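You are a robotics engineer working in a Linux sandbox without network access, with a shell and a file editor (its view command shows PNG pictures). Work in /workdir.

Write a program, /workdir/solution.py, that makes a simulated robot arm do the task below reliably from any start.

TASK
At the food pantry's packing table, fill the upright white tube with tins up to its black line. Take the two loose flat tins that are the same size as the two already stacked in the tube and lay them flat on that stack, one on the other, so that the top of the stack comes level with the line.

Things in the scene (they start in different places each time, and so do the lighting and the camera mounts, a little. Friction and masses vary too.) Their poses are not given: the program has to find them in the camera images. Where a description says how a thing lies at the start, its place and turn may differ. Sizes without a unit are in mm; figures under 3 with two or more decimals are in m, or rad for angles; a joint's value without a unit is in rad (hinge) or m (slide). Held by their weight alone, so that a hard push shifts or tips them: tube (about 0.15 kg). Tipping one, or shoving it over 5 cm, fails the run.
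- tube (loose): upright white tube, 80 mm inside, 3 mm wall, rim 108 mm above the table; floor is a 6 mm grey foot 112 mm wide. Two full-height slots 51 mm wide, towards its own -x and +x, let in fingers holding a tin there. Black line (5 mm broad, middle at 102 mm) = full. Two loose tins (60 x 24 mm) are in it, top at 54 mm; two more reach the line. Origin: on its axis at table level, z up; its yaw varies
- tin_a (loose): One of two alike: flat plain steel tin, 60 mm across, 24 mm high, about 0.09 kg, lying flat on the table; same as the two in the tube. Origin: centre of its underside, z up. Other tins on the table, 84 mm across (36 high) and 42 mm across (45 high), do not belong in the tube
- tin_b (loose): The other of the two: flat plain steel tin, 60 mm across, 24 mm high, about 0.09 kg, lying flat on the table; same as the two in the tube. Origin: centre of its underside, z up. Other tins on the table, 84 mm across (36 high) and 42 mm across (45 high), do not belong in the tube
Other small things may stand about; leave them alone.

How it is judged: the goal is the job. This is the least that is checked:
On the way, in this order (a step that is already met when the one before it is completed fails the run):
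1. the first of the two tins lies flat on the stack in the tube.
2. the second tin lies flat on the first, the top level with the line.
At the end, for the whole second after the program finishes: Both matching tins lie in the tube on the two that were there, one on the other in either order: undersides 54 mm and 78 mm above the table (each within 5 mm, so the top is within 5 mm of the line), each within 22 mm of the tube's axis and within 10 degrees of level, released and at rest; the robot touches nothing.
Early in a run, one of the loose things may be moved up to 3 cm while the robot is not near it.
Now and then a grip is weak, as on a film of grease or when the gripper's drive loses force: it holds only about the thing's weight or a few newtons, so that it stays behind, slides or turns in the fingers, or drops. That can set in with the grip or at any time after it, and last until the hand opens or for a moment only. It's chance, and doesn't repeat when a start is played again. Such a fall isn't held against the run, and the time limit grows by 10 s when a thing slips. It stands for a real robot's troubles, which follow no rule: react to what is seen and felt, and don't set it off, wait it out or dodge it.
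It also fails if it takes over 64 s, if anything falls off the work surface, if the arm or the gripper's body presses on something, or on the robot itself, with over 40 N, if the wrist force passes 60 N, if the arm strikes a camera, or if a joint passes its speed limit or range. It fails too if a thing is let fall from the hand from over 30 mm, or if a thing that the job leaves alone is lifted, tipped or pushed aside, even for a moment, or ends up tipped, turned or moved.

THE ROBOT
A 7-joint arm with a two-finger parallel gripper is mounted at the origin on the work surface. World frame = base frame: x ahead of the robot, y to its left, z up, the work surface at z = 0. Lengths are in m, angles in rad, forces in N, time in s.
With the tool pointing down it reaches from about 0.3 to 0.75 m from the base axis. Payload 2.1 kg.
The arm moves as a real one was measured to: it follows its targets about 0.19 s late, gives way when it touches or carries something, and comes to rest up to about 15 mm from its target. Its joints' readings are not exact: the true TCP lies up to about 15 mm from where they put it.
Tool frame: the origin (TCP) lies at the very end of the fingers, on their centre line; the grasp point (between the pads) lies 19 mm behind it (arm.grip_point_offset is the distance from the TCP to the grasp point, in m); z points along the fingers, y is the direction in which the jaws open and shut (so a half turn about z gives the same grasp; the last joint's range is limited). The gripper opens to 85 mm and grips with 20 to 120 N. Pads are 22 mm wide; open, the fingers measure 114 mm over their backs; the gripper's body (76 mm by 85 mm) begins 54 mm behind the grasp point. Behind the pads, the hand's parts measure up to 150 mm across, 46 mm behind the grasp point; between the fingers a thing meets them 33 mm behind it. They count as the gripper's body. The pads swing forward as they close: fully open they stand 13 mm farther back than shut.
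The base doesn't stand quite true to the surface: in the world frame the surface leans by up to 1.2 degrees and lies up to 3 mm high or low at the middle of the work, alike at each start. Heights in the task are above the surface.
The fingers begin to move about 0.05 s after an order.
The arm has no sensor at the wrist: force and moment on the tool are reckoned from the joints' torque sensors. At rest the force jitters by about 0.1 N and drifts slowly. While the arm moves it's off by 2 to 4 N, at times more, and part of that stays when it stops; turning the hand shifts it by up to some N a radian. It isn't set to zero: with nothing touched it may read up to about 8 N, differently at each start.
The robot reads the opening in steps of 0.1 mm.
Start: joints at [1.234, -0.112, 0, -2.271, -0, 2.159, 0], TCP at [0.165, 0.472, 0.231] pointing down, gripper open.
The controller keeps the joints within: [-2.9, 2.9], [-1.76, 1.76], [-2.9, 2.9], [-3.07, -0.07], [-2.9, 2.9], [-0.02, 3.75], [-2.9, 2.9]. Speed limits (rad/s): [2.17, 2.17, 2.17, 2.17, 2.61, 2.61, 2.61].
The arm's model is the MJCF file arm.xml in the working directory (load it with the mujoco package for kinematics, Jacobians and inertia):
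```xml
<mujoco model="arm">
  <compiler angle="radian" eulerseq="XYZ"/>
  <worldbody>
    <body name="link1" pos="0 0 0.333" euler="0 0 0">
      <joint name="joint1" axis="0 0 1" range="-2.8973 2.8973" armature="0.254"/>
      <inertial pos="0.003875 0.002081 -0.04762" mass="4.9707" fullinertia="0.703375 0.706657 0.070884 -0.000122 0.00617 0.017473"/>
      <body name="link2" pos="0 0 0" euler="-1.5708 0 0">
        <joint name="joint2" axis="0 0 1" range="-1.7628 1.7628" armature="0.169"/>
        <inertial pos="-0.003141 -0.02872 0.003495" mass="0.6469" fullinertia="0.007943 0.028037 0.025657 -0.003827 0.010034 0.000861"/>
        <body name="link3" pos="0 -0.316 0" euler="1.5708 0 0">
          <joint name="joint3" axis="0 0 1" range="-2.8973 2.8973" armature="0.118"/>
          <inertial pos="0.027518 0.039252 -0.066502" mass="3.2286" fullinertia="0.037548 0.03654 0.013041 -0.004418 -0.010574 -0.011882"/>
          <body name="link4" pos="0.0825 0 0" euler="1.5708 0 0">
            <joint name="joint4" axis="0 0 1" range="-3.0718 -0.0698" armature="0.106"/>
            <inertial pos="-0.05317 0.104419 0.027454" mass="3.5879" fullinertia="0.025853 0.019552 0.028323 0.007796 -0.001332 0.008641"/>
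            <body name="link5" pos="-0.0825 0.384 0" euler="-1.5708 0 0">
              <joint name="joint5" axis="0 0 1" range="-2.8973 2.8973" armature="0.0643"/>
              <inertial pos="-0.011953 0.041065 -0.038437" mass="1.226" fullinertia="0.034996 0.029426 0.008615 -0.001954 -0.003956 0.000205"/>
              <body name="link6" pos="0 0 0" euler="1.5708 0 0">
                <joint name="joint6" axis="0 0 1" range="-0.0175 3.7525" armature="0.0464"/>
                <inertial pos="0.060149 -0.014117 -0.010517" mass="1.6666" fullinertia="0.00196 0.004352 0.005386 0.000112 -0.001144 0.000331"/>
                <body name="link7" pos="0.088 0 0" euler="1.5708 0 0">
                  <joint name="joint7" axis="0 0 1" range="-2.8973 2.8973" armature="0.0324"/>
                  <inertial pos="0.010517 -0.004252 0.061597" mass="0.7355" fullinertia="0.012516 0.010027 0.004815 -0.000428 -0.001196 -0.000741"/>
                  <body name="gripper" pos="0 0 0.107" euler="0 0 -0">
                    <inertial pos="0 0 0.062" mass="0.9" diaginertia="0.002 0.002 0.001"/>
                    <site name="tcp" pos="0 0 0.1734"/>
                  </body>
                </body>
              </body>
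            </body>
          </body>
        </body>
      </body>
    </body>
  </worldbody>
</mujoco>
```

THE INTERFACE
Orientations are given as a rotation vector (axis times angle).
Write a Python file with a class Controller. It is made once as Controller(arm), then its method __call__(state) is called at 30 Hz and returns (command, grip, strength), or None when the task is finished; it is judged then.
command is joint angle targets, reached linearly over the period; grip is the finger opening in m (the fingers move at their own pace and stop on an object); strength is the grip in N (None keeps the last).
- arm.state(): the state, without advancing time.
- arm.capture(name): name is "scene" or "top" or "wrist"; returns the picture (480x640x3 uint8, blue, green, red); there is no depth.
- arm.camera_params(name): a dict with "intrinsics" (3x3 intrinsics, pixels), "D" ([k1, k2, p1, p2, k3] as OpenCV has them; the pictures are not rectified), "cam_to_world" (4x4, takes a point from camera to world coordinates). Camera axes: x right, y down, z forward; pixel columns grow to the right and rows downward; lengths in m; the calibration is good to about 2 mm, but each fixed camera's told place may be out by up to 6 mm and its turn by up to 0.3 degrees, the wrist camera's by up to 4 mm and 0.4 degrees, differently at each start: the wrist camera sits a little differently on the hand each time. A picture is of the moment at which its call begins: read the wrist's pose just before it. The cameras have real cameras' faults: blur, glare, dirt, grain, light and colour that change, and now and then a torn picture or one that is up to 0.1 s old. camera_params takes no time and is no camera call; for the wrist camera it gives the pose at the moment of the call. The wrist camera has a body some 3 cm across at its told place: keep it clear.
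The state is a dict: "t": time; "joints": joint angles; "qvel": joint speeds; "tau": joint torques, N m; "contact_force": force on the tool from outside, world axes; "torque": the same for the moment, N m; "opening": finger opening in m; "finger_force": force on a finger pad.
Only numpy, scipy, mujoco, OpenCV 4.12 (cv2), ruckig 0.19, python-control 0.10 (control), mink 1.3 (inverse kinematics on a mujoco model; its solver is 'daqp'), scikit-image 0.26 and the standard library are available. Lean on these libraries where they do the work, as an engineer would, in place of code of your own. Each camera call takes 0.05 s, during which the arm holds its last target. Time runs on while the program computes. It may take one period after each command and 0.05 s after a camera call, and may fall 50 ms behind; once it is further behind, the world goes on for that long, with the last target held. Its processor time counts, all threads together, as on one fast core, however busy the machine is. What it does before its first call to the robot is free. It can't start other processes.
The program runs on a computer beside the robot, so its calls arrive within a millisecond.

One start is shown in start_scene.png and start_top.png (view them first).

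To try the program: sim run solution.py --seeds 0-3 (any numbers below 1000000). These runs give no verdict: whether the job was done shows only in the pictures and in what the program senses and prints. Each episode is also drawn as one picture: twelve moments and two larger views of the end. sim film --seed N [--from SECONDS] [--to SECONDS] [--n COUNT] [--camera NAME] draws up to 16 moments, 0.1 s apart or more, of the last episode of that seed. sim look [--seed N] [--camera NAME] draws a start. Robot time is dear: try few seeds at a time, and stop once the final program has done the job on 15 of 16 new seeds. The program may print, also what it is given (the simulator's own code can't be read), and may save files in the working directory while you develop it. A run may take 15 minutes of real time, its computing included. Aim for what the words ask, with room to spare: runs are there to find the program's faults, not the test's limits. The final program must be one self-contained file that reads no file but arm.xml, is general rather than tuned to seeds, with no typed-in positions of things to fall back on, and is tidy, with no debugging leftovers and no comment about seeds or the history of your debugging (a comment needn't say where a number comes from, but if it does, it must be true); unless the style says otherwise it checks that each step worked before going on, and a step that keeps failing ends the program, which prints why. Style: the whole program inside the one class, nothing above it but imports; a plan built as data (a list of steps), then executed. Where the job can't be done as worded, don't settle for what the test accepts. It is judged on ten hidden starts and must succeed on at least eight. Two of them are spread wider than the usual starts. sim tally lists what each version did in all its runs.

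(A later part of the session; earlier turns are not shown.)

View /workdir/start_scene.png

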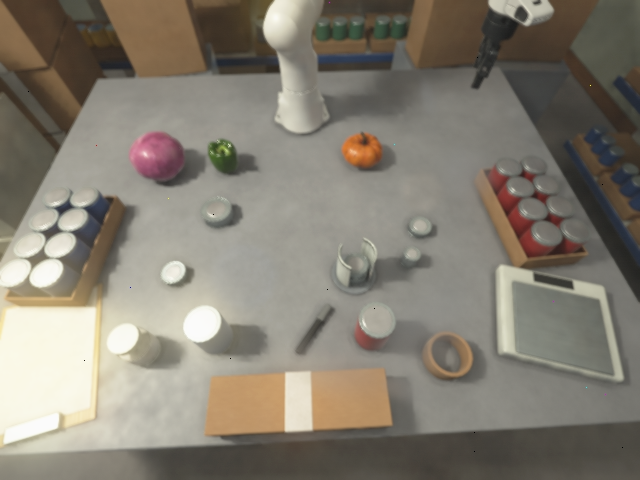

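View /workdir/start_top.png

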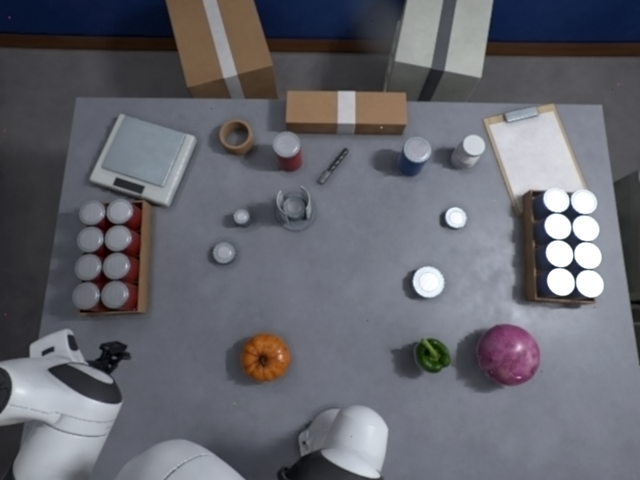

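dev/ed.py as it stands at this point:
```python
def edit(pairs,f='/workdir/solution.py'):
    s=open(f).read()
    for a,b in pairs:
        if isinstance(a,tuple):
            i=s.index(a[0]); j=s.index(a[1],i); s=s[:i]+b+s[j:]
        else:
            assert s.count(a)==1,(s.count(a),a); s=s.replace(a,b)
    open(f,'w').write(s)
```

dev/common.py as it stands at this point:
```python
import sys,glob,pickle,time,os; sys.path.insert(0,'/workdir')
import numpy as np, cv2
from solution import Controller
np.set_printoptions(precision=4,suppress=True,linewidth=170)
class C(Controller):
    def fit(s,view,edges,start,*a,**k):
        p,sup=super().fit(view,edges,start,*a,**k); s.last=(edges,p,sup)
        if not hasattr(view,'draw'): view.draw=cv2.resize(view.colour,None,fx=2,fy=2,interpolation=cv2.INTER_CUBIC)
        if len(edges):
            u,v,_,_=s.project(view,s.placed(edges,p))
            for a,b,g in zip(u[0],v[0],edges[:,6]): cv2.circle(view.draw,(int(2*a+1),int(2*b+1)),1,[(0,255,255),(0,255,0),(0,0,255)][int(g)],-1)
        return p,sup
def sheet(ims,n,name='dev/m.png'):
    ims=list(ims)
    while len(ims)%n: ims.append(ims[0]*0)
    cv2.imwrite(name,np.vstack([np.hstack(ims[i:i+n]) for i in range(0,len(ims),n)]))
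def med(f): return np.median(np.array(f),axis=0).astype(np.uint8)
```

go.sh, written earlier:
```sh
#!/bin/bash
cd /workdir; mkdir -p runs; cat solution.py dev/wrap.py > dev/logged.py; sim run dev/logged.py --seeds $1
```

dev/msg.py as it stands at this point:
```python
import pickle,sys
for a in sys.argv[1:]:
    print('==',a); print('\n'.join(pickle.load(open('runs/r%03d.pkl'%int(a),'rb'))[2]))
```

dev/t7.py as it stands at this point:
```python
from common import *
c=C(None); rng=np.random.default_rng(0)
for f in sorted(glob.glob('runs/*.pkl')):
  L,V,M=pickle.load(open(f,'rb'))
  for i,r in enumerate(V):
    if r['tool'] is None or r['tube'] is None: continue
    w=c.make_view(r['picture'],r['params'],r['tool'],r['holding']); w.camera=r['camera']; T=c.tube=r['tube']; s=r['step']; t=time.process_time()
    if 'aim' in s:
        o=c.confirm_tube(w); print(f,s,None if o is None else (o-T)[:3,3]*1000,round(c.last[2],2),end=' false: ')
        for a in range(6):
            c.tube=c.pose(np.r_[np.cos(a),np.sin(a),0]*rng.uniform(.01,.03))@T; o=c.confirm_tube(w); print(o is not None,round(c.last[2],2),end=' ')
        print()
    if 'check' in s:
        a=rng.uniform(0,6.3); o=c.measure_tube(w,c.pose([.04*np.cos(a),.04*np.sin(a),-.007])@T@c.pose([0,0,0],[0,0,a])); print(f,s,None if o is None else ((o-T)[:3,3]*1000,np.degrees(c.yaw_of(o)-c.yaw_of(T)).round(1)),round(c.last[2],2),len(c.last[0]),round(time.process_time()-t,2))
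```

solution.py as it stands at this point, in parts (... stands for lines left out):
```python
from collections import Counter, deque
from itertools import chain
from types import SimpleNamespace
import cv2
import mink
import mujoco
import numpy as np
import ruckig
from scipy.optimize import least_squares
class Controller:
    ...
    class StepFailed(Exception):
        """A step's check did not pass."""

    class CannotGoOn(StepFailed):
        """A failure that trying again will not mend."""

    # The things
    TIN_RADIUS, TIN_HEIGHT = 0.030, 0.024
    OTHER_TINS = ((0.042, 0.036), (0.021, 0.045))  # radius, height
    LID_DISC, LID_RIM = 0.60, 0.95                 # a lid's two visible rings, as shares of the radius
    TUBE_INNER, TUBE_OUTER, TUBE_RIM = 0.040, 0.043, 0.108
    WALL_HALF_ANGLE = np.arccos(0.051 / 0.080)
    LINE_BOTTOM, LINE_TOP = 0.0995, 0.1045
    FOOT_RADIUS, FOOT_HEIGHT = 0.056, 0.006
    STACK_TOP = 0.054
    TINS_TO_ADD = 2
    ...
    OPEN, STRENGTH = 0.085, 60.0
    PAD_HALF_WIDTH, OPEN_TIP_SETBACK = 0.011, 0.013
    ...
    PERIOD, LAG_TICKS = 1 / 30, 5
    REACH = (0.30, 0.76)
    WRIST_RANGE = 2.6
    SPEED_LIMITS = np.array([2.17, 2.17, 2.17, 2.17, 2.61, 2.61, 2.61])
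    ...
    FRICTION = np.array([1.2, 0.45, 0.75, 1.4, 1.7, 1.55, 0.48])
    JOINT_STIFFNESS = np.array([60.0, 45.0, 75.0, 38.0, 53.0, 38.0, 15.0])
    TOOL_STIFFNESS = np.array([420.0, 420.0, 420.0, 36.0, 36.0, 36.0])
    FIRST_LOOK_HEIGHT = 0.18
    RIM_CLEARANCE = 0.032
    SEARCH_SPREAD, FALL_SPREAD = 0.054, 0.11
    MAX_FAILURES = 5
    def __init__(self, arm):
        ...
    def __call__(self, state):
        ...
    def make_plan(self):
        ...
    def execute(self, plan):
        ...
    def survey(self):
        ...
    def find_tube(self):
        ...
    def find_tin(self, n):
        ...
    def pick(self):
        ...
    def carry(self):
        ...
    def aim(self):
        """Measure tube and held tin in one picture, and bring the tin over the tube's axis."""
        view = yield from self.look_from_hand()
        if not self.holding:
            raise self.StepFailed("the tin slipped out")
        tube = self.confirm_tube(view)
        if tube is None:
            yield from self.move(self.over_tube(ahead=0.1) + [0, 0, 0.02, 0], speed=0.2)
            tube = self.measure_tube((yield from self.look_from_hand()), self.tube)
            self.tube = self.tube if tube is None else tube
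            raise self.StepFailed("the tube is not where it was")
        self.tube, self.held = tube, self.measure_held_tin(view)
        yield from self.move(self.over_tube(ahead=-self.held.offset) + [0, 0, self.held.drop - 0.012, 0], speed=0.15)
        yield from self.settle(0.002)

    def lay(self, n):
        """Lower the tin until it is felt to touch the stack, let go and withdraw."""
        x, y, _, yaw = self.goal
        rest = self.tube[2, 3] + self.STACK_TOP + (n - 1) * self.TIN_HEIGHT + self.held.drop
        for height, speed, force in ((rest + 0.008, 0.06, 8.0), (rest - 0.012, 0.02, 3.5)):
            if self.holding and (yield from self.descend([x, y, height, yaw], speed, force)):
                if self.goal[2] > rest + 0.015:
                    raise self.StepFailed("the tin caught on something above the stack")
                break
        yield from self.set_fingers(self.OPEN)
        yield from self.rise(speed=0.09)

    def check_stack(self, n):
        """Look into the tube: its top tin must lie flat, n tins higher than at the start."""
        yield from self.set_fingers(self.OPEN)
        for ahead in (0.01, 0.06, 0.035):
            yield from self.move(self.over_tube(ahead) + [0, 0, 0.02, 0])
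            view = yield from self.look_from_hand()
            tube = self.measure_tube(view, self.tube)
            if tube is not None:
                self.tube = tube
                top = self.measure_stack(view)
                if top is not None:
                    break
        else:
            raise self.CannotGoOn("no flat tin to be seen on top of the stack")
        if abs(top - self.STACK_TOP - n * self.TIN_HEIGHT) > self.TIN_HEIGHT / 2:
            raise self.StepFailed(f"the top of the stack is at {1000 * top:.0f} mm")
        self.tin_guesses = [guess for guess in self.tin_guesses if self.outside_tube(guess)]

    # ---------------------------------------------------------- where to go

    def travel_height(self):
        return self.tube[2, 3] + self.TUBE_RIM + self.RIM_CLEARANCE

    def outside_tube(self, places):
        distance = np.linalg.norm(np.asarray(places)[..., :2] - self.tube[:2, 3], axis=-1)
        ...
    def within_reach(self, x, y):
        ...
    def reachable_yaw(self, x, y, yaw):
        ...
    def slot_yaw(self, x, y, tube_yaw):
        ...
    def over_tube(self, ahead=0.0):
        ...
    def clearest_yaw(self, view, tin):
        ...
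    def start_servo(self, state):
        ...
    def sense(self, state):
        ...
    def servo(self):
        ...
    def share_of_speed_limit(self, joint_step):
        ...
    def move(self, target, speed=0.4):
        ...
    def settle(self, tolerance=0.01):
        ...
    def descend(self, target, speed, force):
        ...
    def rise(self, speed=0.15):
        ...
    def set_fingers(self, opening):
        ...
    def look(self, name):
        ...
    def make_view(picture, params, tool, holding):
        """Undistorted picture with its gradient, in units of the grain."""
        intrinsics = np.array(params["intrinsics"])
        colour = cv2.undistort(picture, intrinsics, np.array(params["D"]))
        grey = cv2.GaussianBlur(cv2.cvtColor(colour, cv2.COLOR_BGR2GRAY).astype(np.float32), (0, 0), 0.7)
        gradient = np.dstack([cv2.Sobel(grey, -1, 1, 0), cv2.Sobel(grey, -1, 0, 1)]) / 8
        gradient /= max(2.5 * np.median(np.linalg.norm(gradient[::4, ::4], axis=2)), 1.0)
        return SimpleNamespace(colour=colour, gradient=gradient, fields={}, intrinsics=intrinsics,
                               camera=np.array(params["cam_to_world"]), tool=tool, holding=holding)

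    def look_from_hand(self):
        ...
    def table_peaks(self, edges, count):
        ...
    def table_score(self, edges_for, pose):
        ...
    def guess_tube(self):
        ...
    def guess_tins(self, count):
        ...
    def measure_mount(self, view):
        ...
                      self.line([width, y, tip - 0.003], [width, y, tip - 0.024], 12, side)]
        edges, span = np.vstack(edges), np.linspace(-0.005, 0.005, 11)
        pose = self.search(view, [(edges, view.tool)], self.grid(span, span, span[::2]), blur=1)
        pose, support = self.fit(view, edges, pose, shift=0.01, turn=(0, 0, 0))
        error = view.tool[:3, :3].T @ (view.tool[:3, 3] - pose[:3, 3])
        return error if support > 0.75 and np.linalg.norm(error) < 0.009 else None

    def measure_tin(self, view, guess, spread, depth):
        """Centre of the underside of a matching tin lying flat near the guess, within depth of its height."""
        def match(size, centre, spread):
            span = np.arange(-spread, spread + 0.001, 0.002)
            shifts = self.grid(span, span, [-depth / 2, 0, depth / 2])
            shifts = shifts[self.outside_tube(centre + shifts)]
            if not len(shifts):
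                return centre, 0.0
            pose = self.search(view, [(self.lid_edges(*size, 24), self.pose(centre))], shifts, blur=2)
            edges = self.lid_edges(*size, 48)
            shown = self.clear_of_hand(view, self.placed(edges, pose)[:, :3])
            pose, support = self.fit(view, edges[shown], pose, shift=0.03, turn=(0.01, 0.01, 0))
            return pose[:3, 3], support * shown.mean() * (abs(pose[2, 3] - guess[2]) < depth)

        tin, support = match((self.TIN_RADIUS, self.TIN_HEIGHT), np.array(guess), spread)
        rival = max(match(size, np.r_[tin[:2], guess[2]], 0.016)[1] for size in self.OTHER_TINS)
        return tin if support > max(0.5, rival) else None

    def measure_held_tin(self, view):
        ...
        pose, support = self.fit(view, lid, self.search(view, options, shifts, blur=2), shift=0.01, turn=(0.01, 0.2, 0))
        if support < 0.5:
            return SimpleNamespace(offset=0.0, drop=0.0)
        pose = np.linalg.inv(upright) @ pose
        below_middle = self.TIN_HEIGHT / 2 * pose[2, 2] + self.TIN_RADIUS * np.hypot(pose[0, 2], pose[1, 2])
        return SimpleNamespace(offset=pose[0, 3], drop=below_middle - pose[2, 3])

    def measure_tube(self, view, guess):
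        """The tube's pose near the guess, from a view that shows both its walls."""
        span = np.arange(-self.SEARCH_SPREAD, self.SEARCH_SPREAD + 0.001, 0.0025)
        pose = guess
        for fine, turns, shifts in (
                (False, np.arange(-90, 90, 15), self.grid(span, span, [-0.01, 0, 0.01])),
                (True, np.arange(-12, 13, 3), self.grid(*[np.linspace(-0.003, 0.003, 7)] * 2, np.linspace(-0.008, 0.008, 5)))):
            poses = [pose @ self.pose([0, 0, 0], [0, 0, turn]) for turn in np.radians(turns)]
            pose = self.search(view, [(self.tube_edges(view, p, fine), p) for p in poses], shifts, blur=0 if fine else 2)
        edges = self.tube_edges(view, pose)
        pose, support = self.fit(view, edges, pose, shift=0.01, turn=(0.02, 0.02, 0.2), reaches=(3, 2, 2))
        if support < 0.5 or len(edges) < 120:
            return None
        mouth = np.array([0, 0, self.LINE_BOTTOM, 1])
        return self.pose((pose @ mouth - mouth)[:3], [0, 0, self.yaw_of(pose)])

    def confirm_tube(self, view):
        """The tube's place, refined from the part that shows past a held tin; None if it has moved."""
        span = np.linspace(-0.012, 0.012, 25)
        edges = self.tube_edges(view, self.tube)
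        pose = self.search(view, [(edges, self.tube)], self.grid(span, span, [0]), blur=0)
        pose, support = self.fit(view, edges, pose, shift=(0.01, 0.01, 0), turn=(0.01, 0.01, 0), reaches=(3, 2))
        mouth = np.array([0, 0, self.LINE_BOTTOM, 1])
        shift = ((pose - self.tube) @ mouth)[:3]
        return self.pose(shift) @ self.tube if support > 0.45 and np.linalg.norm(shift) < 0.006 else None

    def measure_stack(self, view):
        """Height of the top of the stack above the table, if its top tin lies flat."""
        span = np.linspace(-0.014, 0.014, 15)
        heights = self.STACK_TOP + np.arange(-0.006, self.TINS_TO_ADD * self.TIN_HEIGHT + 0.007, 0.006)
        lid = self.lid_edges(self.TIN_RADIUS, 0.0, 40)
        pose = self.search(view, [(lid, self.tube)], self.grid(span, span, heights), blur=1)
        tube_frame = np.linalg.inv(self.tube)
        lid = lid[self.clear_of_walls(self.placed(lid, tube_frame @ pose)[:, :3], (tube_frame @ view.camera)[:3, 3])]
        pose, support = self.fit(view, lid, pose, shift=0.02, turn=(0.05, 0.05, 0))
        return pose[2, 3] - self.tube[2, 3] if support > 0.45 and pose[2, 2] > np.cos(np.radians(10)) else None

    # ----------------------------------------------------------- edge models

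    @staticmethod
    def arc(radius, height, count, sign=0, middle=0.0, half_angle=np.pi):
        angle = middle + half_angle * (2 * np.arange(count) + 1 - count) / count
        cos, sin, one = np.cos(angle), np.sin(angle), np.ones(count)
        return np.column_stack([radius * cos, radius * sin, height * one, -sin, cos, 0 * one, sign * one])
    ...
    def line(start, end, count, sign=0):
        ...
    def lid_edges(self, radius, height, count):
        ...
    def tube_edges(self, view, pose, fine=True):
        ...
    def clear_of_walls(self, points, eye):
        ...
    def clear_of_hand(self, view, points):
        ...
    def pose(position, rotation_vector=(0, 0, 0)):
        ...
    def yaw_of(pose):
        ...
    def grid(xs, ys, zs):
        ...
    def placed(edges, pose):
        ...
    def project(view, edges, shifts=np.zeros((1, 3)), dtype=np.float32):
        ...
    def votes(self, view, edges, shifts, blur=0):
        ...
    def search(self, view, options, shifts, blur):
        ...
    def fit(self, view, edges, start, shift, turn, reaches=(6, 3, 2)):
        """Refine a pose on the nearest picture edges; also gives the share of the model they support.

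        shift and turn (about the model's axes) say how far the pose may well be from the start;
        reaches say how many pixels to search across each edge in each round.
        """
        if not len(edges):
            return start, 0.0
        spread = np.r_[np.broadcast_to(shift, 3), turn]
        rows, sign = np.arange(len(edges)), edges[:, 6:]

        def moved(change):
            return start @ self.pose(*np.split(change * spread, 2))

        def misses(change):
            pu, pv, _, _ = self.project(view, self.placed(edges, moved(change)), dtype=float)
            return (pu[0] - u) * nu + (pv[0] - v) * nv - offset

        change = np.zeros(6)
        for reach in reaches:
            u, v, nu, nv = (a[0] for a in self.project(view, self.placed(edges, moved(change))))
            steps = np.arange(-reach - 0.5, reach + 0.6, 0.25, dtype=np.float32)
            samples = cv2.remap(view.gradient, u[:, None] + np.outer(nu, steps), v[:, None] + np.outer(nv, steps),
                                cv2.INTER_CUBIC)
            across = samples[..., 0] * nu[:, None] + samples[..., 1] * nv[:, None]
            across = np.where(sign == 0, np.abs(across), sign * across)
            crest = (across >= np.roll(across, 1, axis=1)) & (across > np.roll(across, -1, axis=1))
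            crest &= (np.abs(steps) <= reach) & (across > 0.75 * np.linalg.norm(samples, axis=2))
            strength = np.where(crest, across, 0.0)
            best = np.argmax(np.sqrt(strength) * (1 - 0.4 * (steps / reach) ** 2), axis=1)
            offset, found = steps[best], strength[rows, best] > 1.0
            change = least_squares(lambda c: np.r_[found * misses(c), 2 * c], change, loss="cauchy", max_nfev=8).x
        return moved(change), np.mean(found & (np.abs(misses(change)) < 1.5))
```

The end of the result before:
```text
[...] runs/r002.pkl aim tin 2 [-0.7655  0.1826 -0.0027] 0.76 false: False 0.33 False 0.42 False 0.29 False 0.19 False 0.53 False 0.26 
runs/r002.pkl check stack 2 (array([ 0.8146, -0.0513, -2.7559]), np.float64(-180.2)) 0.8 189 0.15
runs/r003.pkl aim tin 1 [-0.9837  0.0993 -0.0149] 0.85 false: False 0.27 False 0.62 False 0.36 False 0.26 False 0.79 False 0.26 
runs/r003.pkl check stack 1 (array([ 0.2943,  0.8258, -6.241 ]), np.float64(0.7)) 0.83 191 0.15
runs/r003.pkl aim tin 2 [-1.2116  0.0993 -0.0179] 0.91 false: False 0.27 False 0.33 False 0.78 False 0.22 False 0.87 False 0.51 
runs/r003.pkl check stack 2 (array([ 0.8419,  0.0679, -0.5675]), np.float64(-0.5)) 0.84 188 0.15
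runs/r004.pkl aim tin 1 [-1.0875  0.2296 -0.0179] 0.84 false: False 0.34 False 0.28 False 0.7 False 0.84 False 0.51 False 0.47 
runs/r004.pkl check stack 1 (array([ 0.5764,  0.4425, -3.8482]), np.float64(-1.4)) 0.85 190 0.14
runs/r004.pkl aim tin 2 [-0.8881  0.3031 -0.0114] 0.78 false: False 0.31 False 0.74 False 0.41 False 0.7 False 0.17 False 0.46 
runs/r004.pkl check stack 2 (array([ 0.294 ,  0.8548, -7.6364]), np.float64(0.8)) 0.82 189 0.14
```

```bash
cd /workdir; cat > dev/e4.py <<'E'
from ed import edit
edit([
('''            self.tube = self.tube if tube is None else tube
            raise self.StepFailed("the tube is not where it was")
''','''        if tube is None:
            raise self.StepFailed("cannot see the tube")
'''),
("if support > 0.45 and np.linalg.norm(shift)","if support > 0.62 and np.linalg.norm(shift)"),
])
E
cd dev; python e4.py; cd ..; dev/go.sh 24-31 | grep -v drawn
cat > dev/summ.py <<'E'
import pickle,sys,numpy as np,re
for a in range(int(sys.argv[1]),int(sys.argv[2])+1):
    L,V,M=pickle.load(open('runs/r%03d.pkl'%a,'rb'))
    h=[l for l in L if l['holding']]; ff=np.array([l['st']['finger_force'] for l in h]); w=[(round(l['st']['t'],1),round(l['st']['finger_force'])) for l in h if l['st']['finger_force']<55]
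    print('==',a,'end %.1f'%L[-1]['st']['t'],'weak',w[:1],w[-1:])
    for k in ('tin (','tube','confirm','held','stack'):
        print('    ',k,' | '.join(re.sub(r'array|\s+',' ',m.strip()[len(k):]).strip() for m in M if m.strip().startswith(k)))
E
python dev/summ.py 5 12
```

```text
seed 24: ran (22.72 s, 0.57 s of it while the program computed)
  peaks (forces smoothed over 0.04 s; joint_speed as a share of its limit): {'wrist_N': 2.14, 'joint_speed': 0.56}
  printed:
    8.0 s: 'pick tin 1' failed: lost sight of the tin
    11.4 s: 'pick tin 1' failed: lost sight of the tin
    14.8 s: 'pick tin 1' failed: lost sight of the tin
    18.1 s: 'pick tin 1' failed: lost sight of the tin
    21.4 s: 'pick tin 1' failed: lost sight of the tin
    Giving up at 'pick tin 1': lost sight of the tin
    runs/r005.pkl
seed 25: ran (32.87 s, 0.79 s of it while the program computed)
  peaks (forces smoothed over 0.04 s; joint_speed as a share of its limit): {'wrist_N': 11.99, 'joint_speed': 0.61}
  printed:
    31.3 s: the tube is filled to the line.
    runs/r007.pkl
seed 26: ran (34.16 s, 0.91 s of it while the program computed)
  peaks (forces smoothed over 0.04 s; joint_speed as a share of its limit): {'wrist_N': 11.38, 'joint_speed': 0.62}
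  printed:
    32.5 s: the tube is filled to the line.
    runs/r006.pkl
seed 27: ran (35.51 s, 0.89 s of it while the program computed)
  peaks (forces smoothed over 0.04 s; joint_speed as a share of its limit): {'wrist_N': 12.32, 'joint_speed': 0.58}
  printed:
    34.0 s: the tube is filled to the line.
    runs/r008.pkl
seed 28: ran (41.59 s, 0.88 s of it while the program computed)
  peaks (forces smoothed over 0.04 s; joint_speed as a share of its limit): {'wrist_N': 9.97, 'joint_speed': 0.56}
  printed:
    10.5 s: 'pick tin 1' failed: the tin slipped out on lifting
    40.0 s: the tube is filled to the line.
    runs/r010.pkl
seed 29: ran (33.37 s, 0.62 s of it while the program computed)
  peaks (forces smoothed over 0.04 s; joint_speed as a share of its limit): {'wrist_N': 12.02, 'joint_speed': 0.54}
  printed:
    31.8 s: the tube is filled to the line.
    runs/r009.pkl
seed 30: ran (35.12 s, 0.78 s of it while the program computed)
  peaks (forces smoothed over 0.04 s; joint_speed as a share of its limit): {'wrist_N': 12.74, 'joint_speed': 0.6}
  printed:
    33.6 s: the tube is filled to the line.
    runs/r012.pkl
seed 31: ran (34.28 s, 0.83 s of it while the program computed)
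  peaks (forces smoothed over 0.04 s; joint_speed as a share of its limit): {'wrist_N': 12.04, 'joint_speed': 0.6}
  printed:
    32.8 s: the tube is filled to the line.
    runs/r011.pkl
8 run
== 5 end 21.4 weak [] []
     tin ( ([407.2, 244.8, 21.8]), [0.56, 0.26, 0.17]) sup 0.17 | None, [0.46, 0.4, 0.46]) sup 0.46 | ([409.3, 243.2, 19.2]), [0.55, 0.42, 0.18]) sup 0.18 | None, [0.45, 0.45, 0.44]) sup 0.44 | ([409.4, 243.2, 19.3]), [0.52, 0.35, 0.2]) sup 0.20 | None, [0.46, 0.42, 0.45]) sup 0.45 | ([409.5, 243. , 19.6]), [0.52, 0.44, 0.18]) sup 0.18 | None, [0.49, 0.45, 0.46]) sup 0.46 | ([409.4, 243.1, 19.1]), [0.52, 0.31, 0.19]) sup 0.19 | None, [0.48, 0.39, 0.46]) sup 0.46
     tube [470.7 -78.4 8.1 1.3] sup 0.74
     confirm 
     held 
     stack 
== 6 end 32.5 weak [] []
     tin ( ([511.6, 223.4, 13.3]), [0.95, 0.38, 0.48]) sup 0.48 | ([509. , 223.7, 10.7]), [0.85, 0.36, 0.29]) sup 0.29 | ([627. , 269.1, 13.3]), [0.95, 0.24, 0.49]) sup 0.49 | ([624.3, 269.6, 13.1]), [0.83, 0.3, 0.42]) sup 0.42
     tube [649.3 -21.3 8.2 14.9] sup 0.85 | [649.2 -21.2 8.1 14.9] sup 0.82 | [649.1 -21.4 7.7 14.7] sup 0.85
     confirm [648.6 -21.2 8.2] sup 0.91 | [648.6 -21.2 8.1] sup 0.89
     held {'offset': 0.0063, 'drop': 0.0124} sup 0.69 | {'offset': -0.0001, 'drop': -0.0001} sup 0.93
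     stack 0.07902087958797806 sup 0.83 | 0.09958181898823519 sup 0.89
== 7 end 31.2 weak [(9.0, 53)] [(15.3, 22)]
     tin ( ([ 415.1, -246.7, 7. ]), [0.93, 0.51, 0.48]) sup 0.48 | ([ 413.7, -242.6, 4.8]), [0.83, 0.42, 0.49]) sup 0.49 | ([ 677.4, -133.9, 10.8]), [0.95, 0.43, 0.38]) sup 0.38 | ([ 675. , -131.1, 6.6]), [0.88, 0.38, 0.45]) sup 0.45
     tube [ 439.2 -132.6 6.9 171.7] sup 0.80 | [ 439.2 -132.5 6.7 171.6] sup 0.82 | [ 439.2 -132.6 6.6 171.6] sup 0.82
     confirm [ 438.4 -132.2 6.9] sup 0.90 | [ 438.4 -132.2 6.7] sup 0.89
     held {'offset': 0.0032, 'drop': 0.0011} sup 0.89 | {'offset': 0.0015, 'drop': 0.0014} sup 0.80
     stack 0.07925100552818566 sup 0.91 | 0.10378497327293959 sup 0.93
== 8 end 33.9 weak [(8.6, 53)] [(15.7, 14)]
     tin ( ([ 442.1, -180.4, 10. ]), [0.94, 0.61, 0.5]) sup 0.50 | ([ 440.5, -178.2, 6.5]), [0.92, 0.37, 0.36]) sup 0.36 | ([525.3, 330. , 17.3]), [1.0, 0.46, 0.43]) sup 0.43 | ([523.7, 330.2, 12.3]), [0.93, 0.37, 0.42]) sup 0.42
     tube [552.7 66.8 7.7 168.3] sup 0.82 | [552.6 66.7 8.1 168.4] sup 0.77 | [552.8 66.3 8.9 168.5] sup 0.79
     confirm [552.1 66.7 7.7] sup 0.79 | [552.2 66.8 8.1] sup 0.82
     held {'offset': 0.0012, 'drop': 0.0005} sup 0.80 | {'offset': 0.0007, 'drop': 0.0014} sup 0.78
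     stack 0.07962029936393474 sup 1.00 | 0.10170702888231466 sup 0.83
== 9 end 31.8 weak [] []
     tin ( ([571.5, 223.9, 14.2]), [0.95, 0.54, 0.49]) sup 0.49 | ([569.1, 223.4, 11.1]), [0.88, 0.43, 0.55]) sup 0.55 | ([ 588.2, -111.1, 8.7]), [0.95, 0.49, 0.52]) sup 0.52 | ([ 585.7, -109. , 5.7]), [0.89, 0.36, 0.58]) sup 0.58
     tube [436.4 96. 10.4 165. ] sup 0.82 | [436.5 95.8 10.4 165.1] sup 0.85 | [436.4 95.7 10.3 165.2] sup 0.83
     confirm [435.5 95.7 10.4] sup 0.73 | [435.5 95.6 10.3] sup 0.73
     held {'offset': -0.0008, 'drop': 0.0015} sup 0.80 | {'offset': 0.0001, 'drop': 0.0006} sup 0.87
     stack 0.07664169067012759 sup 0.93 | 0.10080026922698204 sup 0.87
== 10 end 39.9 weak [(8.6, 53)] [(9.0, 0)]
     tin ( ([579.3, 280.5, 13.8]), [1.0, 0.35, 0.46]) sup 0.46 | ([576.8, 281.1, 12.1]), [0.89, 0.42, 0.54]) sup 0.54 | ([577.6, 281.9, 13.5]), [0.96, 0.44, 0.42]) sup 0.42 | ([575. , 283.5, 11.8]), [0.88, 0.4, 0.49]) sup 0.49 | ([ 609.3, -249.2, 9.5]), [0.98, 0.51, 0.39]) sup 0.39 | ([ 607.2, -246.5, 6.7]), [0.89, 0.32, 0.33]) sup 0.33
     tube [560.1 0.7 8.2 148.5] sup 0.79 | [5.597e+02 3.000e-01 8.200e+00 1.482e+02] sup 0.70 | [5.596e+02 3.000e-01 8.300e+00 1.482e+02] sup 0.76
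     confirm [559.1 0.9 8.2] sup 0.86 | [559. 0.7 8.2] sup 0.83
     held {'offset': -0.0014, 'drop': 0.0016} sup 0.89 | {'offset': 0.0012, 'drop': 0.0019} sup 0.72
     stack 0.07792339427679675 sup 0.89 | 0.103181406798218 sup 0.81
== 11 end 32.7 weak [] []
     tin ( ([455.9, 233. , 16.6]), [0.94, 0.45, 0.39]) sup 0.39 | ([454.3, 233.5, 13.1]), [0.81, 0.36, 0.27]) sup 0.27 | ([ 567. , -102.4, 9. ]), [0.87, 0.48, 0.35]) sup 0.35 | ([566. , -99.8, 6.5]), [0.83, 0.36, 0.33]) sup 0.33
     tube [614.3 20.4 7.7 -1.5] sup 0.81 | [614.3 20.8 7.5 -1.5] sup 0.84 | [614.3 20.8 7.4 -1.6] sup 0.80
     confirm [613.7 21. 7.7] sup 0.86 | [613.6 21.2 7.5] sup 0.82
     held {'offset': -0.0091, 'drop': 0.0228} sup 0.54 | {'offset': -0.0075, 'drop': 0.0178} sup 0.52
     stack 0.07912732905049016 sup 0.89 | 0.10325921807111091 sup 0.87
== 12 end 33.5 weak [(8.4, 36)] [(15.5, 31)]
     tin ( ([445.5, 139.4, 11.1]), [0.98, 0.44, 0.51]) sup 0.51 | ([441.6, 143.7, 7.2]), [0.88, 0.36, 0.43]) sup 0.43 | ([ 608.2, -247.5, 8.5]), [0.92, 0.51, 0.4]) sup 0.40 | ([ 605.7, -244.2, 5. ]), [0.87, 0.35, 0.36]) sup 0.36
     tube [461.7 -26.7 7.9 7.2] sup 0.81 | [461.6 -26.6 7.6 7.2] sup 0.82 | [462.5 -25.1 8. 7.1] sup 0.90 | [461.6 -26.6 7.5 7.2] sup 0.82
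     confirm [460.9 -26.5 7.9] sup 0.92 | [461. -26.6 8. ] sup 0.86
     held {'offset': 0.0002, 'drop': -0.0003} sup 0.85 | {'offset': 0.0013, 'drop': -0.0003} sup 0.89
     stack None sup 0.86 | 0.08852759210144091 sup 0.70 | 0.10136133028629264 sup 0.84
```

```bash
cd /workdir; cat > dev/crop.py <<'E'
from common import *
ims=[]
for a in sys.argv[1:]:
    n,key,k=a.split(':'); L,V,M=pickle.load(open('runs/r%03d.pkl'%int(n),'rb')); r=[r for r in V if key in r['step'] and r['tool'] is not None][int(k)]
    w=Controller.make_view(r['picture'],r['params'],r['tool'],r['holding']); w.camera=r.get('camera',w.camera); im=cv2.resize(w.colour,None,fx=1.6,fy=1.6,interpolation=cv2.INTER_CUBIC)
    for e,p,s in (r['fits'][-3:-2] if key in('pick','find tin') else r['fits'][-1:]):
        u,v,_,_=Controller.project(w,Controller.placed(e,p))
        for x,y,g in zip(u[0],v[0],e[:,6]): cv2.circle(im,(int(x*1.6+.8),int(y*1.6+.8)),1,[(0,255,255),(0,255,0),(0,0,255)][int(g)],-1)
    im=im[200:760,320:820].copy(); cv2.putText(im,a,(5,25),0,.8,(0,255,255),2); ims.append(im)
sheet(ims,4)
E
python dev/crop.py "5:find tin:0" 5:pick:0 6:aim:0 11:aim:0 11:aim:1 12:check:0 12:check:1 7:aim:0
```

View /workdir/dev/m.png

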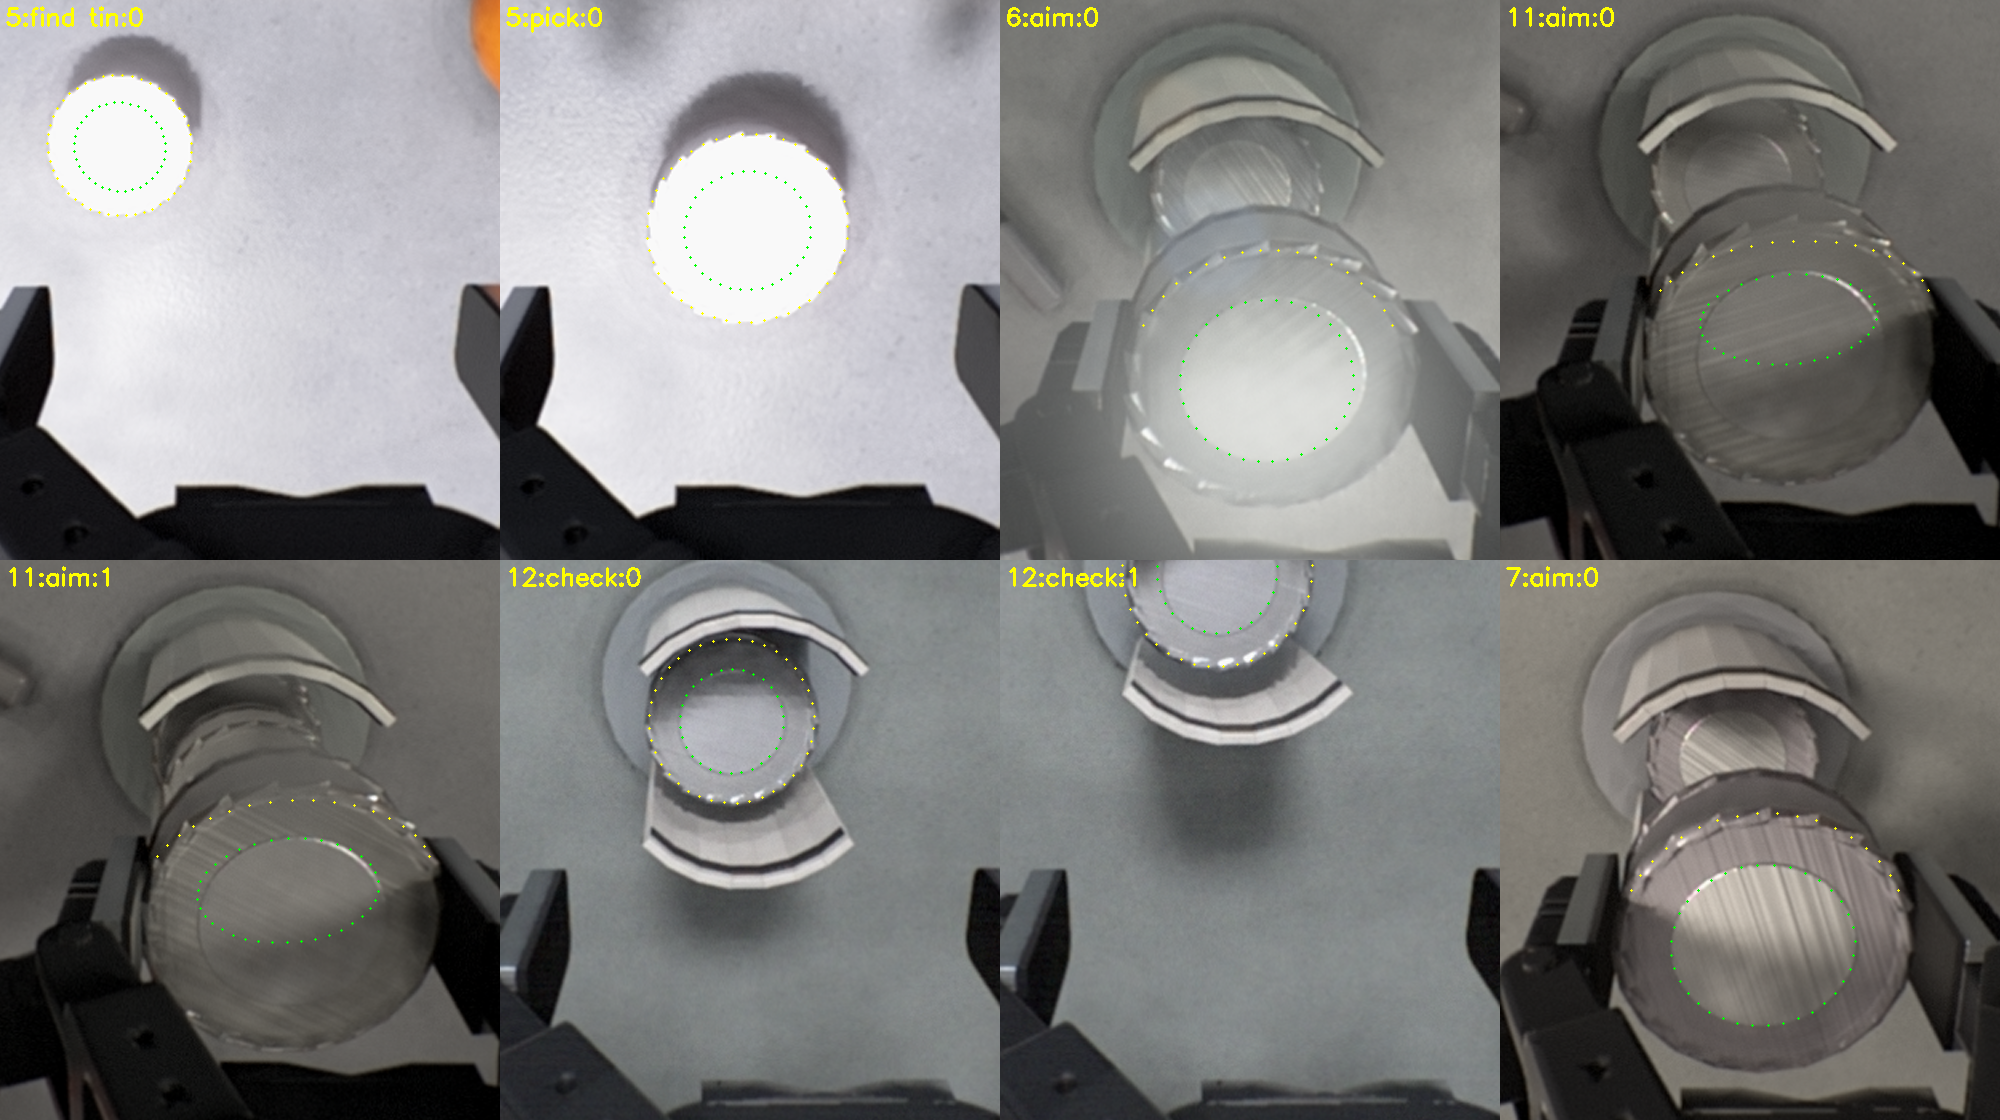

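```bash
cd /workdir; cat > dev/e5.py <<'E'
from ed import edit
edit([
(("    def measure_tin(self","    def measure_tube"),'''    def fit_lid(self, view, size, start, shown):
        """Pose and support of a level lid. A lid burnt out by glare shows just its outline, a little larger."""
        edges = self.lid_edges(*size, 48)
        u, v, _, _ = self.project(view, self.placed(edges, start))
        burnt = (cv2.remap(view.burnt, u, v, cv2.INTER_NEAREST)[0] > 0) & (edges[:, 6] != 0)
        if burnt.sum() > 0.7 * np.count_nonzero(edges[:, 6]):
            edges = self.arc(self.LID_OUTLINE * size[0], size[1], 48, 1)
        visible = shown(self.placed(edges, start)[:, :3])
        pose, support = self.fit(view, edges[visible], start, shift=0.03, turn=(0.005, 0.005, 0))
        return pose, support * min(1.0, visible.mean() / 0.7)

    def measure_tin(self, view, guess, spread, depth):
        """Centre of the underside of a matching tin lying flat near the guess, within depth of its height."""
        def match(size, centre, spread):
            span = np.arange(-spread, spread + 0.001, 0.002)
            shifts = self.grid(span, span, [-depth / 2, 0, depth / 2])
            shifts = shifts[self.outside_tube(centre + shifts)]
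            if not len(shifts):
                return centre, 0.0
            pose = self.search(view, [(self.lid_edges(*size, 32), self.pose(centre))], shifts, blur=2)
            pose, support = self.fit_lid(view, size, pose, lambda points: self.clear_of_hand(view, points))
            return pose[:3, 3], support * (abs(pose[2, 3] - guess[2]) < depth)

        tin, support = match((self.TIN_RADIUS, self.TIN_HEIGHT), np.array(guess), spread)
        rival = max(match(size, np.r_[tin[:2], guess[2]], 0.016)[1] for size in self.OTHER_TINS)
        return tin if support > max(0.55, rival) else None

    def measure_held_tin(self, view):
        """The held tin's offset along the tool's x, and how far it hangs below the TCP.

        It counts as lying as it was gripped unless a shifted or turned model fits clearly better.
        """
        half = self.TIN_HEIGHT / 2
        edges = np.vstack([self.lid_edges(self.TIN_RADIUS, half, 48),
                           self.arc(self.TIN_RADIUS, -half, 20, 0, np.pi, np.radians(50))])
        upright = view.tool @ np.diag([1.0, -1.0, -1.0, 1.0])
        shifts = self.grid(np.linspace(-0.012, 0.012, 25), [0], np.linspace(-0.018, 0.006, 17))
        options = []
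        for tilt in np.radians(np.arange(-40, 41, 5)):
            model = self.placed(edges, upright @ self.pose([0, 0, half], [0, tilt, 0]))
            scores = self.votes(view, model, shifts @ upright[:3, :3].T, blur=2)
            scores -= 0.15 * abs(tilt) + 6 * np.linalg.norm(shifts, axis=1)
            options.append((scores.max(), tilt, *shifts[scores.argmax()]))
        _, tilt, offset, _, lift = max(options)
        return SimpleNamespace(offset=offset, drop=half * (np.cos(tilt) - 1) + self.TIN_RADIUS * abs(np.sin(tilt)) - lift)

'''),
(("        lid = self.lid_edges(self.TIN_RADIUS, 0.0, 40)","    # ----------------------------------------------------------- edge"),'''        size, tube_frame = (self.TIN_RADIUS, 0.0), np.linalg.inv(self.tube)
        pose = self.search(view, [(self.lid_edges(*size, 40), self.tube)], self.grid(span, span, heights), blur=1)
        pose, support = self.fit_lid(view, size, pose, lambda points: self.clear_of_walls(
            points @ tube_frame[:3, :3].T + tube_frame[:3, 3], (tube_frame @ view.camera)[:3, 3]))
        return pose[2, 3] - self.tube[2, 3] if support > 0.55 else None

'''),
("    LID_DISC, LID_RIM = 0.60, 0.95                 # a lid's two visible rings, as shares of the radius",
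 "    LID_DISC, LID_RIM, LID_OUTLINE = 0.60, 0.95, 0.975  # a lid's visible rings, as shares of the radius"),
("((0.042, 0.036), (0.021, 0.045))  # radius","((0.042, 0.036), (0.021, 0.045))       # radius"),
("        return SimpleNamespace(colour=colour, gradient=gradient,","        burnt = (cv2.erode(grey, np.ones((5, 5))) > min(grey.max() - 12, 243)).astype(np.uint8)\n        return SimpleNamespace(colour=colour, burnt=burnt, gradient=gradient,"),
("        return moved(change), np.mean(found & (np.abs(misses(change)) < 1.5))",
 "        tolerance = max(1.5, 0.0007 * view.intrinsics[0, 0] / np.linalg.norm(start[:3, 3] - view.camera[:3, 3]))\n        return moved(change), np.mean(found & (np.abs(misses(change)) < tolerance))"),
("(n - 1) * self.TIN_HEIGHT + self.held.drop\n        for height, speed, force in ((rest + 0.008, 0.06, 8.0), (rest - 0.012, 0.02, 3.5)):",
 "(n - 1) * self.TIN_HEIGHT\n        highest = rest + max(self.held.drop, 0.0)\n        for height, speed, force in ((highest + 0.008, 0.06, 8.0), (rest - 0.012, 0.02, 3.5)):"),
("if self.goal[2] > rest + 0.015:","if self.goal[2] > highest + 0.015:"),
])
E
cd dev; python e5.py; cd ..
cat > dev/t8.py <<'E'
from common import *
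c=C(None)
for f in sorted(glob.glob('runs/*.pkl'))[int(sys.argv[1]) if len(sys.argv)>1 else 0:]:
  L,V,M=pickle.load(open(f,'rb')); out={'tin':[],'held':[],'stack':[]}
  for i,r in enumerate(V):
    if r['tool'] is None: continue
    w=c.make_view(r['picture'],r['params'],r['tool'],r['holding']); w.camera=r.get('camera',w.camera); s=r['step']; c.tube=r['tube']
    sups=[]; 
    def fl(*a,**k):
        p,q=Controller.fit_lid(c,*a,**k); sups.append(round(float(q),2)); return p,q
    c.fit_lid=fl
    if 'find tin' in s or 'pick' in s:
        o=c.measure_tin(w,[*r['goal'][:2],c.tube[2,3]],.054,.02); out['tin'].append('%s%s'%(None if o is None else '%.1f'%(1000*(o[2]-.0085-.011*o[1])),sups))
    elif 'aim' in s and r['holding']: o=c.measure_held_tin(w); out['held'].append('%.1f/%.1f'%(o.offset*1000,o.drop*1000))
    elif 'check' in s or 'tube' in s:
        c.tube=c.measure_tube(w,c.pose([*r['goal'][:2],0]) if c.tube is None else c.tube)
        if c.tube is not None: o=c.measure_stack(w); out['stack'].append('%s%s'%(o and '%.1f'%(o*1000),sups))
  print(f,'   '.join(k+' '+' '.join(v) for k,v in out.items()),'max',max(r['picture'].max() for r in V[2:]))
E
python dev/t8.py
```

```text
runs/r000.pkl tin 0.1[0.93, 0.45, 0.42] -0.3[0.88, 0.33, 0.57] None[0.36, 0.39, 0.45] None[0.5, 0.18, 0.89] None[0.45, 0.12, 0.87] None[0.38, 0.15, 0.85] 1.6[0.95, 0.44, 0.49] -0.4[0.87, 0.32, 0.56]   held -2.0/-0.4 -1.0/-3.0   stack 54.8[0.89] 78.2[0.86] 102.8[0.92] max 255
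runs/r001.pkl tin 2.7[0.99, 0.48, 0.37] -0.2[0.9, 0.36, 0.27] 5.5[0.95, 0.6, 0.37] 0.9[0.87, 0.32, 0.37]   held -1.0/5.6 0.0/7.1   stack 58.8[0.92] 82.0[0.89] 106.3[0.88] max 249
runs/r002.pkl tin 1.8[0.89, 0.43, 0.55] 0.1[0.82, 0.37, 0.52] 0.2[0.95, 0.48, 0.6] -1.9[0.87, 0.43, 0.4]   held 1.0/8.6 0.0/4.5   stack 53.8[0.98] 77.1[0.87] 101.9[0.88] max 249
runs/r003.pkl tin 2.7[0.93, 0.49, 0.4] 1.4[0.87, 0.36, 0.49] 1.5[0.94, 0.5, 0.52] -1.2[0.86, 0.35, 0.42]   held 2.0/8.6 3.0/5.6   stack 54.2[0.96] 78.7[0.88] 102.2[0.9] max 249
runs/r004.pkl tin 2.9[0.93, 0.45, 0.5] 0.4[0.85, 0.3, 0.24] 3.7[0.96, 0.44, 0.36] 0.9[0.89, 0.24, 0.32]   held 2.0/5.6 0.0/7.1   stack 58.9[0.87] 81.2[0.89] 102.3[0.95] max 249
runs/r005.pkl tin 3.5[0.98, 0.48, 0.17] -1.0[0.83, 0.42, 0.67] 1.1[0.94, 0.46, 0.2] -0.8[0.81, 0.45, 0.65] 1.3[0.96, 0.48, 0.21] -0.7[0.81, 0.43, 0.19] 1.3[0.92, 0.27, 0.17] -0.9[0.83, 0.44, 0.15] 0.9[0.92, 0.25, 0.18] -0.6[0.83, 0.38, 0.18]   held    stack 55.8[0.88] max 249
runs/r006.pkl tin 2.4[0.95, 0.5, 0.51] -0.4[0.85, 0.33, 0.35] 1.9[0.94, 0.23, 0.5] 1.4[0.81, 0.32, 0.46]   held 1.0/1.5 3.0/5.6   stack 59.2[0.92] 79.6[0.85] 101.4[0.87] max 249
runs/r007.pkl tin 1.2[0.93, 0.51, 0.51] -0.9[0.86, 0.31, 0.58] 3.7[0.95, 0.42, 0.38] -0.5[0.89, 0.38, 0.46]   held 3.0/-0.0 2.0/4.1   stack 58.5[0.9] 80.5[0.92] 102.8[0.88] max 249
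runs/r008.pkl tin 3.4[0.94, 0.6, 0.52] -0.1[0.89, 0.37, 0.48] 5.2[1.0, 0.37, 0.44] 0.2[0.92, 0.36, 0.39]   held 2.0/1.5 2.0/3.0   stack 56.1[0.96] 78.5[0.88] 102.0[0.93] max 249
runs/r009.pkl tin 3.3[0.95, 0.51, 0.42] -0.1[0.89, 0.35, 0.46] 1.4[0.95, 0.5, 0.51] -1.7[0.89, 0.37, 0.62]   held 1.0/5.6 1.0/-0.0   stack 53.7[0.92] 76.9[0.92] 101.0[0.89] max 249
runs/r010.pkl tin 2.2[1.0, 0.33, 0.46] 0.6[0.92, 0.37, 0.51] 2.1[0.96, 0.39, 0.38] 0.3[0.88, 0.38, 0.45] 3.7[0.98, 0.51, 0.37] 0.9[0.88, 0.31, 0.33]   held 0.0/5.6 2.0/3.0   stack 53.4[0.9] 76.7[0.9] 102.4[0.9] max 249
runs/r011.pkl tin 5.5[0.94, 0.36, 0.38] 1.9[0.8, 0.27, 0.44] 1.6[0.87, 0.48, 0.42] -1.1[0.85, 0.33, 0.31]   held 2.0/3.0 2.0/-0.0   stack 59.4[0.81] 77.8[0.77] 102.4[0.87] max 249
runs/r012.pkl tin 1.1[0.98, 0.35, 0.46] -1.6[0.8, 0.36, 0.45] 2.7[0.94, 0.52, 0.4] -0.8[0.88, 0.33, 0.37]   held 1.0/2.6 2.0/-0.0   stack 59.0[0.79] 80.6[0.8] 87.6[0.68] 102.2[0.86] max 249
```

```bash
cd /workdir; cat > dev/e6.py <<'E'
from ed import edit
edit([
("self.arc(self.TIN_RADIUS, -half, 20, 0,","self.arc(self.LID_RIM * self.TIN_RADIUS, -half, 20, 0,"),
(("        for ahead in (0.01, 0.06","    # ---------------------------------------------------------- where"),'''        for ahead in (0.005, -0.015, 0.025, 0.05):
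            yield from self.move(self.over_tube(ahead) + [0, 0, 0.02, 0])
            view = yield from self.look_from_hand()
            tube = self.measure_tube(view, self.tube)
            if tube is None:
                continue
            self.tube = tube
            self.tin_guesses = [guess for guess in self.tin_guesses if self.outside_tube(guess)]
            top = self.measure_stack(view)
            if top is None:
                continue
            added = (top - self.STACK_TOP) / self.TIN_HEIGHT
            if abs(added - n) < 0.35:
                return
            if abs(added - (n - 1)) < 0.35:
                raise self.StepFailed("the tin is not on the stack")
        raise self.CannotGoOn("no flat tin to be seen at the right height in the tube")

'''),
])
E
cd dev; python e6.py; cd ..; python dev/t8.py | grep -o "held.*stack"
```

```text
held -3.0/-3.0 -3.0/-4.5   stack
held -2.0/3.0 -1.0/4.5   stack
held 0.0/4.5 -1.0/3.0   stack
held 0.0/4.5 1.0/1.5   stack
held 0.0/-0.0 -2.0/3.0   stack
held    stack
held -1.0/-0.0 1.0/-0.0   stack
held 2.0/-1.5 1.0/-0.0   stack
held 2.0/1.5 1.0/1.5   stack
held -1.0/1.5 0.0/-0.0   stack
held -2.0/-0.0 1.0/1.5   stack
held 0.0/1.5 0.0/-1.5   stack
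held 1.0/2.6 0.0/-1.5   stack
```

```bash
cd /workdir; cat > dev/fault.py <<'E'

Logged=Controller
class Controller(Logged):
    def measure_tin(s,view,guess,spread,depth):
        r=super().measure_tin(view,guess,spread,depth)
        if FAULT=='offset' and s.step=='pick tin 1' and r is not None:
            r=r+view.tool[:3,0]*0.007+[0,0,0.007]
        if FAULT=='offset' and s.step=='pick tin 2' and not hasattr(s,'m2'):
            s.m2=1; s.tube=s.pose([0.015,-0.025,0])@s.tube
        return r
    def __call__(s,st):
        r=super().__call__(st)
        if r is None or FAULT=='offset': return r
        if not hasattr(s,'drop') and s.step=='carry tin 1' and np.linalg.norm(s.tool[:2,3]-s.tube[:2,3])<FAULT: s.drop=st['t']; print('drop',st['t'])
        if hasattr(s,'drop') and st['t']<s.drop+0.25: return r[0],0.064,r[2]
        return r
E
run(){ (cat solution.py dev/wrap.py; echo "FAULT=$1"; cat dev/fault.py) > dev/faulty.py; sim run dev/faulty.py --seeds $2; }
run 0.17 24; run 0.085 31; run "'offset'" 26; python dev/summ.py 13 15
```

```text
seed 24: ran (48.61 s, 0.94 s of it while the program computed)
  peaks (forces smoothed over 0.04 s; joint_speed as a share of its limit): {'wrist_N': 13.19, 'joint_speed': 0.57}
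  printed:
    drop 11.5833
    12.6 s: 'carry tin 1' failed: the tin slipped out
    14.2 s: 'check stack 1' failed: the tin is not on the stack
    47.1 s: the tube is filled to the line.
    runs/r013.pkl
seed 24 drawn, picture: /workdir/pics/film_32_24.png
1 run
seed 31: ran (17.99 s, 0.97 s of it while the program computed)
  peaks (forces smoothed over 0.04 s; joint_speed as a share of its limit): {'wrist_N': 11.92, 'joint_speed': 0.6}
  printed:
    drop 10.3083
    11.0 s: 'carry tin 1' failed: the tin slipped out
    16.5 s: 'check stack 1' failed: no flat tin to be seen at the right height in the tube
    Giving up at 'check stack 1': no flat tin to be seen at the right height in the tube
    runs/r014.pkl
seed 31 drawn, picture: /workdir/pics/film_33_31.png
1 run
seed 26: ran (37.29 s, 0.99 s of it while the program computed)
  peaks (forces smoothed over 0.04 s; joint_speed as a share of its limit): {'wrist_N': 9.82, 'joint_speed': 0.62}
  printed:
    35.6 s: the tube is filled to the line.
    runs/r015.pkl
seed 26 drawn, picture: /workdir/pics/film_34_26.png
1 run
== 13 end 47.0 weak [(11.7, 15)] [(12.0, 0)]
     tin ( ([408. , 246.4, 15.1]), [0.98, 0.45, 0.2]) sup 0.20 | ([405.9, 246. , 10.4]), [0.79, 0.44, 0.79]) sup 0.79 | ([ 468.7, -279.2, 7.7]), [1.0, 0.49, 0.19]) sup 0.19 | ([ 466.7, -275.6, 4. ]), [0.81, 0.39, 0.4]) sup 0.40 | ([450.4, 18. , 10.3]), [0.96, 0.31, 0.19]) sup 0.19 | ([447.8, 20.5, 6.4]), [0.81, 0.39, 0.2]) sup 0.20
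     tube [470.7 -78.4 8.1 1.3] sup 0.74 | [471.4 -84.7 16.8 4.6] sup 0.58 | [470.2 -79.3 6.8 1.3] sup 0.70 | [470. -78.7 6.8 1.3] sup 0.72
     confirm [470.1 -80.8 16.8] sup 0.68 | [469.4 -78.6 6.8] sup 0.83
     held {'offset': 0.0, 'drop': -0.003} sup 0.68 | {'offset': 0.0, 'drop': -0.003} sup 0.83
     stack 0.04674340572126939 sup 0.81 | 0.08233213865230449 sup 0.56 | 0.10102429484871239 sup 0.92
== 14 end 16.5 weak [(10.4, 18)] [(10.7, 0)]
     tin ( ([455.9, 232.7, 17.3]), [0.93, 0.49, 0.39]) sup 0.39 | ([454.2, 233.4, 13.2]), [0.81, 0.33, 0.38]) sup 0.38
     tube [614.3 20.4 7.7 -1.5] sup 0.81 | [613.3 19.8 7.2 16. ] sup 0.69 | [ 6.129e+02 1.920e+01 7.000e+00 -5.000e-01] sup 0.85 | [ 6.136e+02 2.030e+01 7.600e+00 -4.000e-01] sup 0.79 | [ 6.141e+02 2.060e+01 8.000e+00 -5.000e-01] sup 0.84
     confirm 
     held 
     stack None sup 0.42 | None sup 0.50 | None sup 0.49 | None sup 0.51
== 15 end 35.6 weak [] []
     tin ( ([511.6, 223.1, 13.9]), [0.96, 0.46, 0.42]) sup 0.42 | ([509. , 223.7, 10.7]), [0.88, 0.31, 0.33]) sup 0.33 | ([627.1, 269. , 13.9]), [0.93, 0.46, 0.55]) sup 0.55 | ([623.9, 269.4, 13.6]), [0.81, 0.35, 0.38]) sup 0.38
     tube [649.4 -21.3 8.3 15. ] sup 0.87 | [648.9 -21.6 7.9 15.1] sup 0.87 | [650. -20. 8.2 15. ] sup 0.86 | [649.1 -21.5 8. 15.1] sup 0.85
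     confirm [648.6 -21.3 8.3] sup 0.93 | None sup 0.22
     held {'offset': -0.007, 'drop': 0.006} sup 0.93 | {'offset': 0.003, 'drop': 0.0056} sup 0.86
     stack 0.07833133259416054 sup 0.85 | 0.1023783224415383 sup 0.88
```

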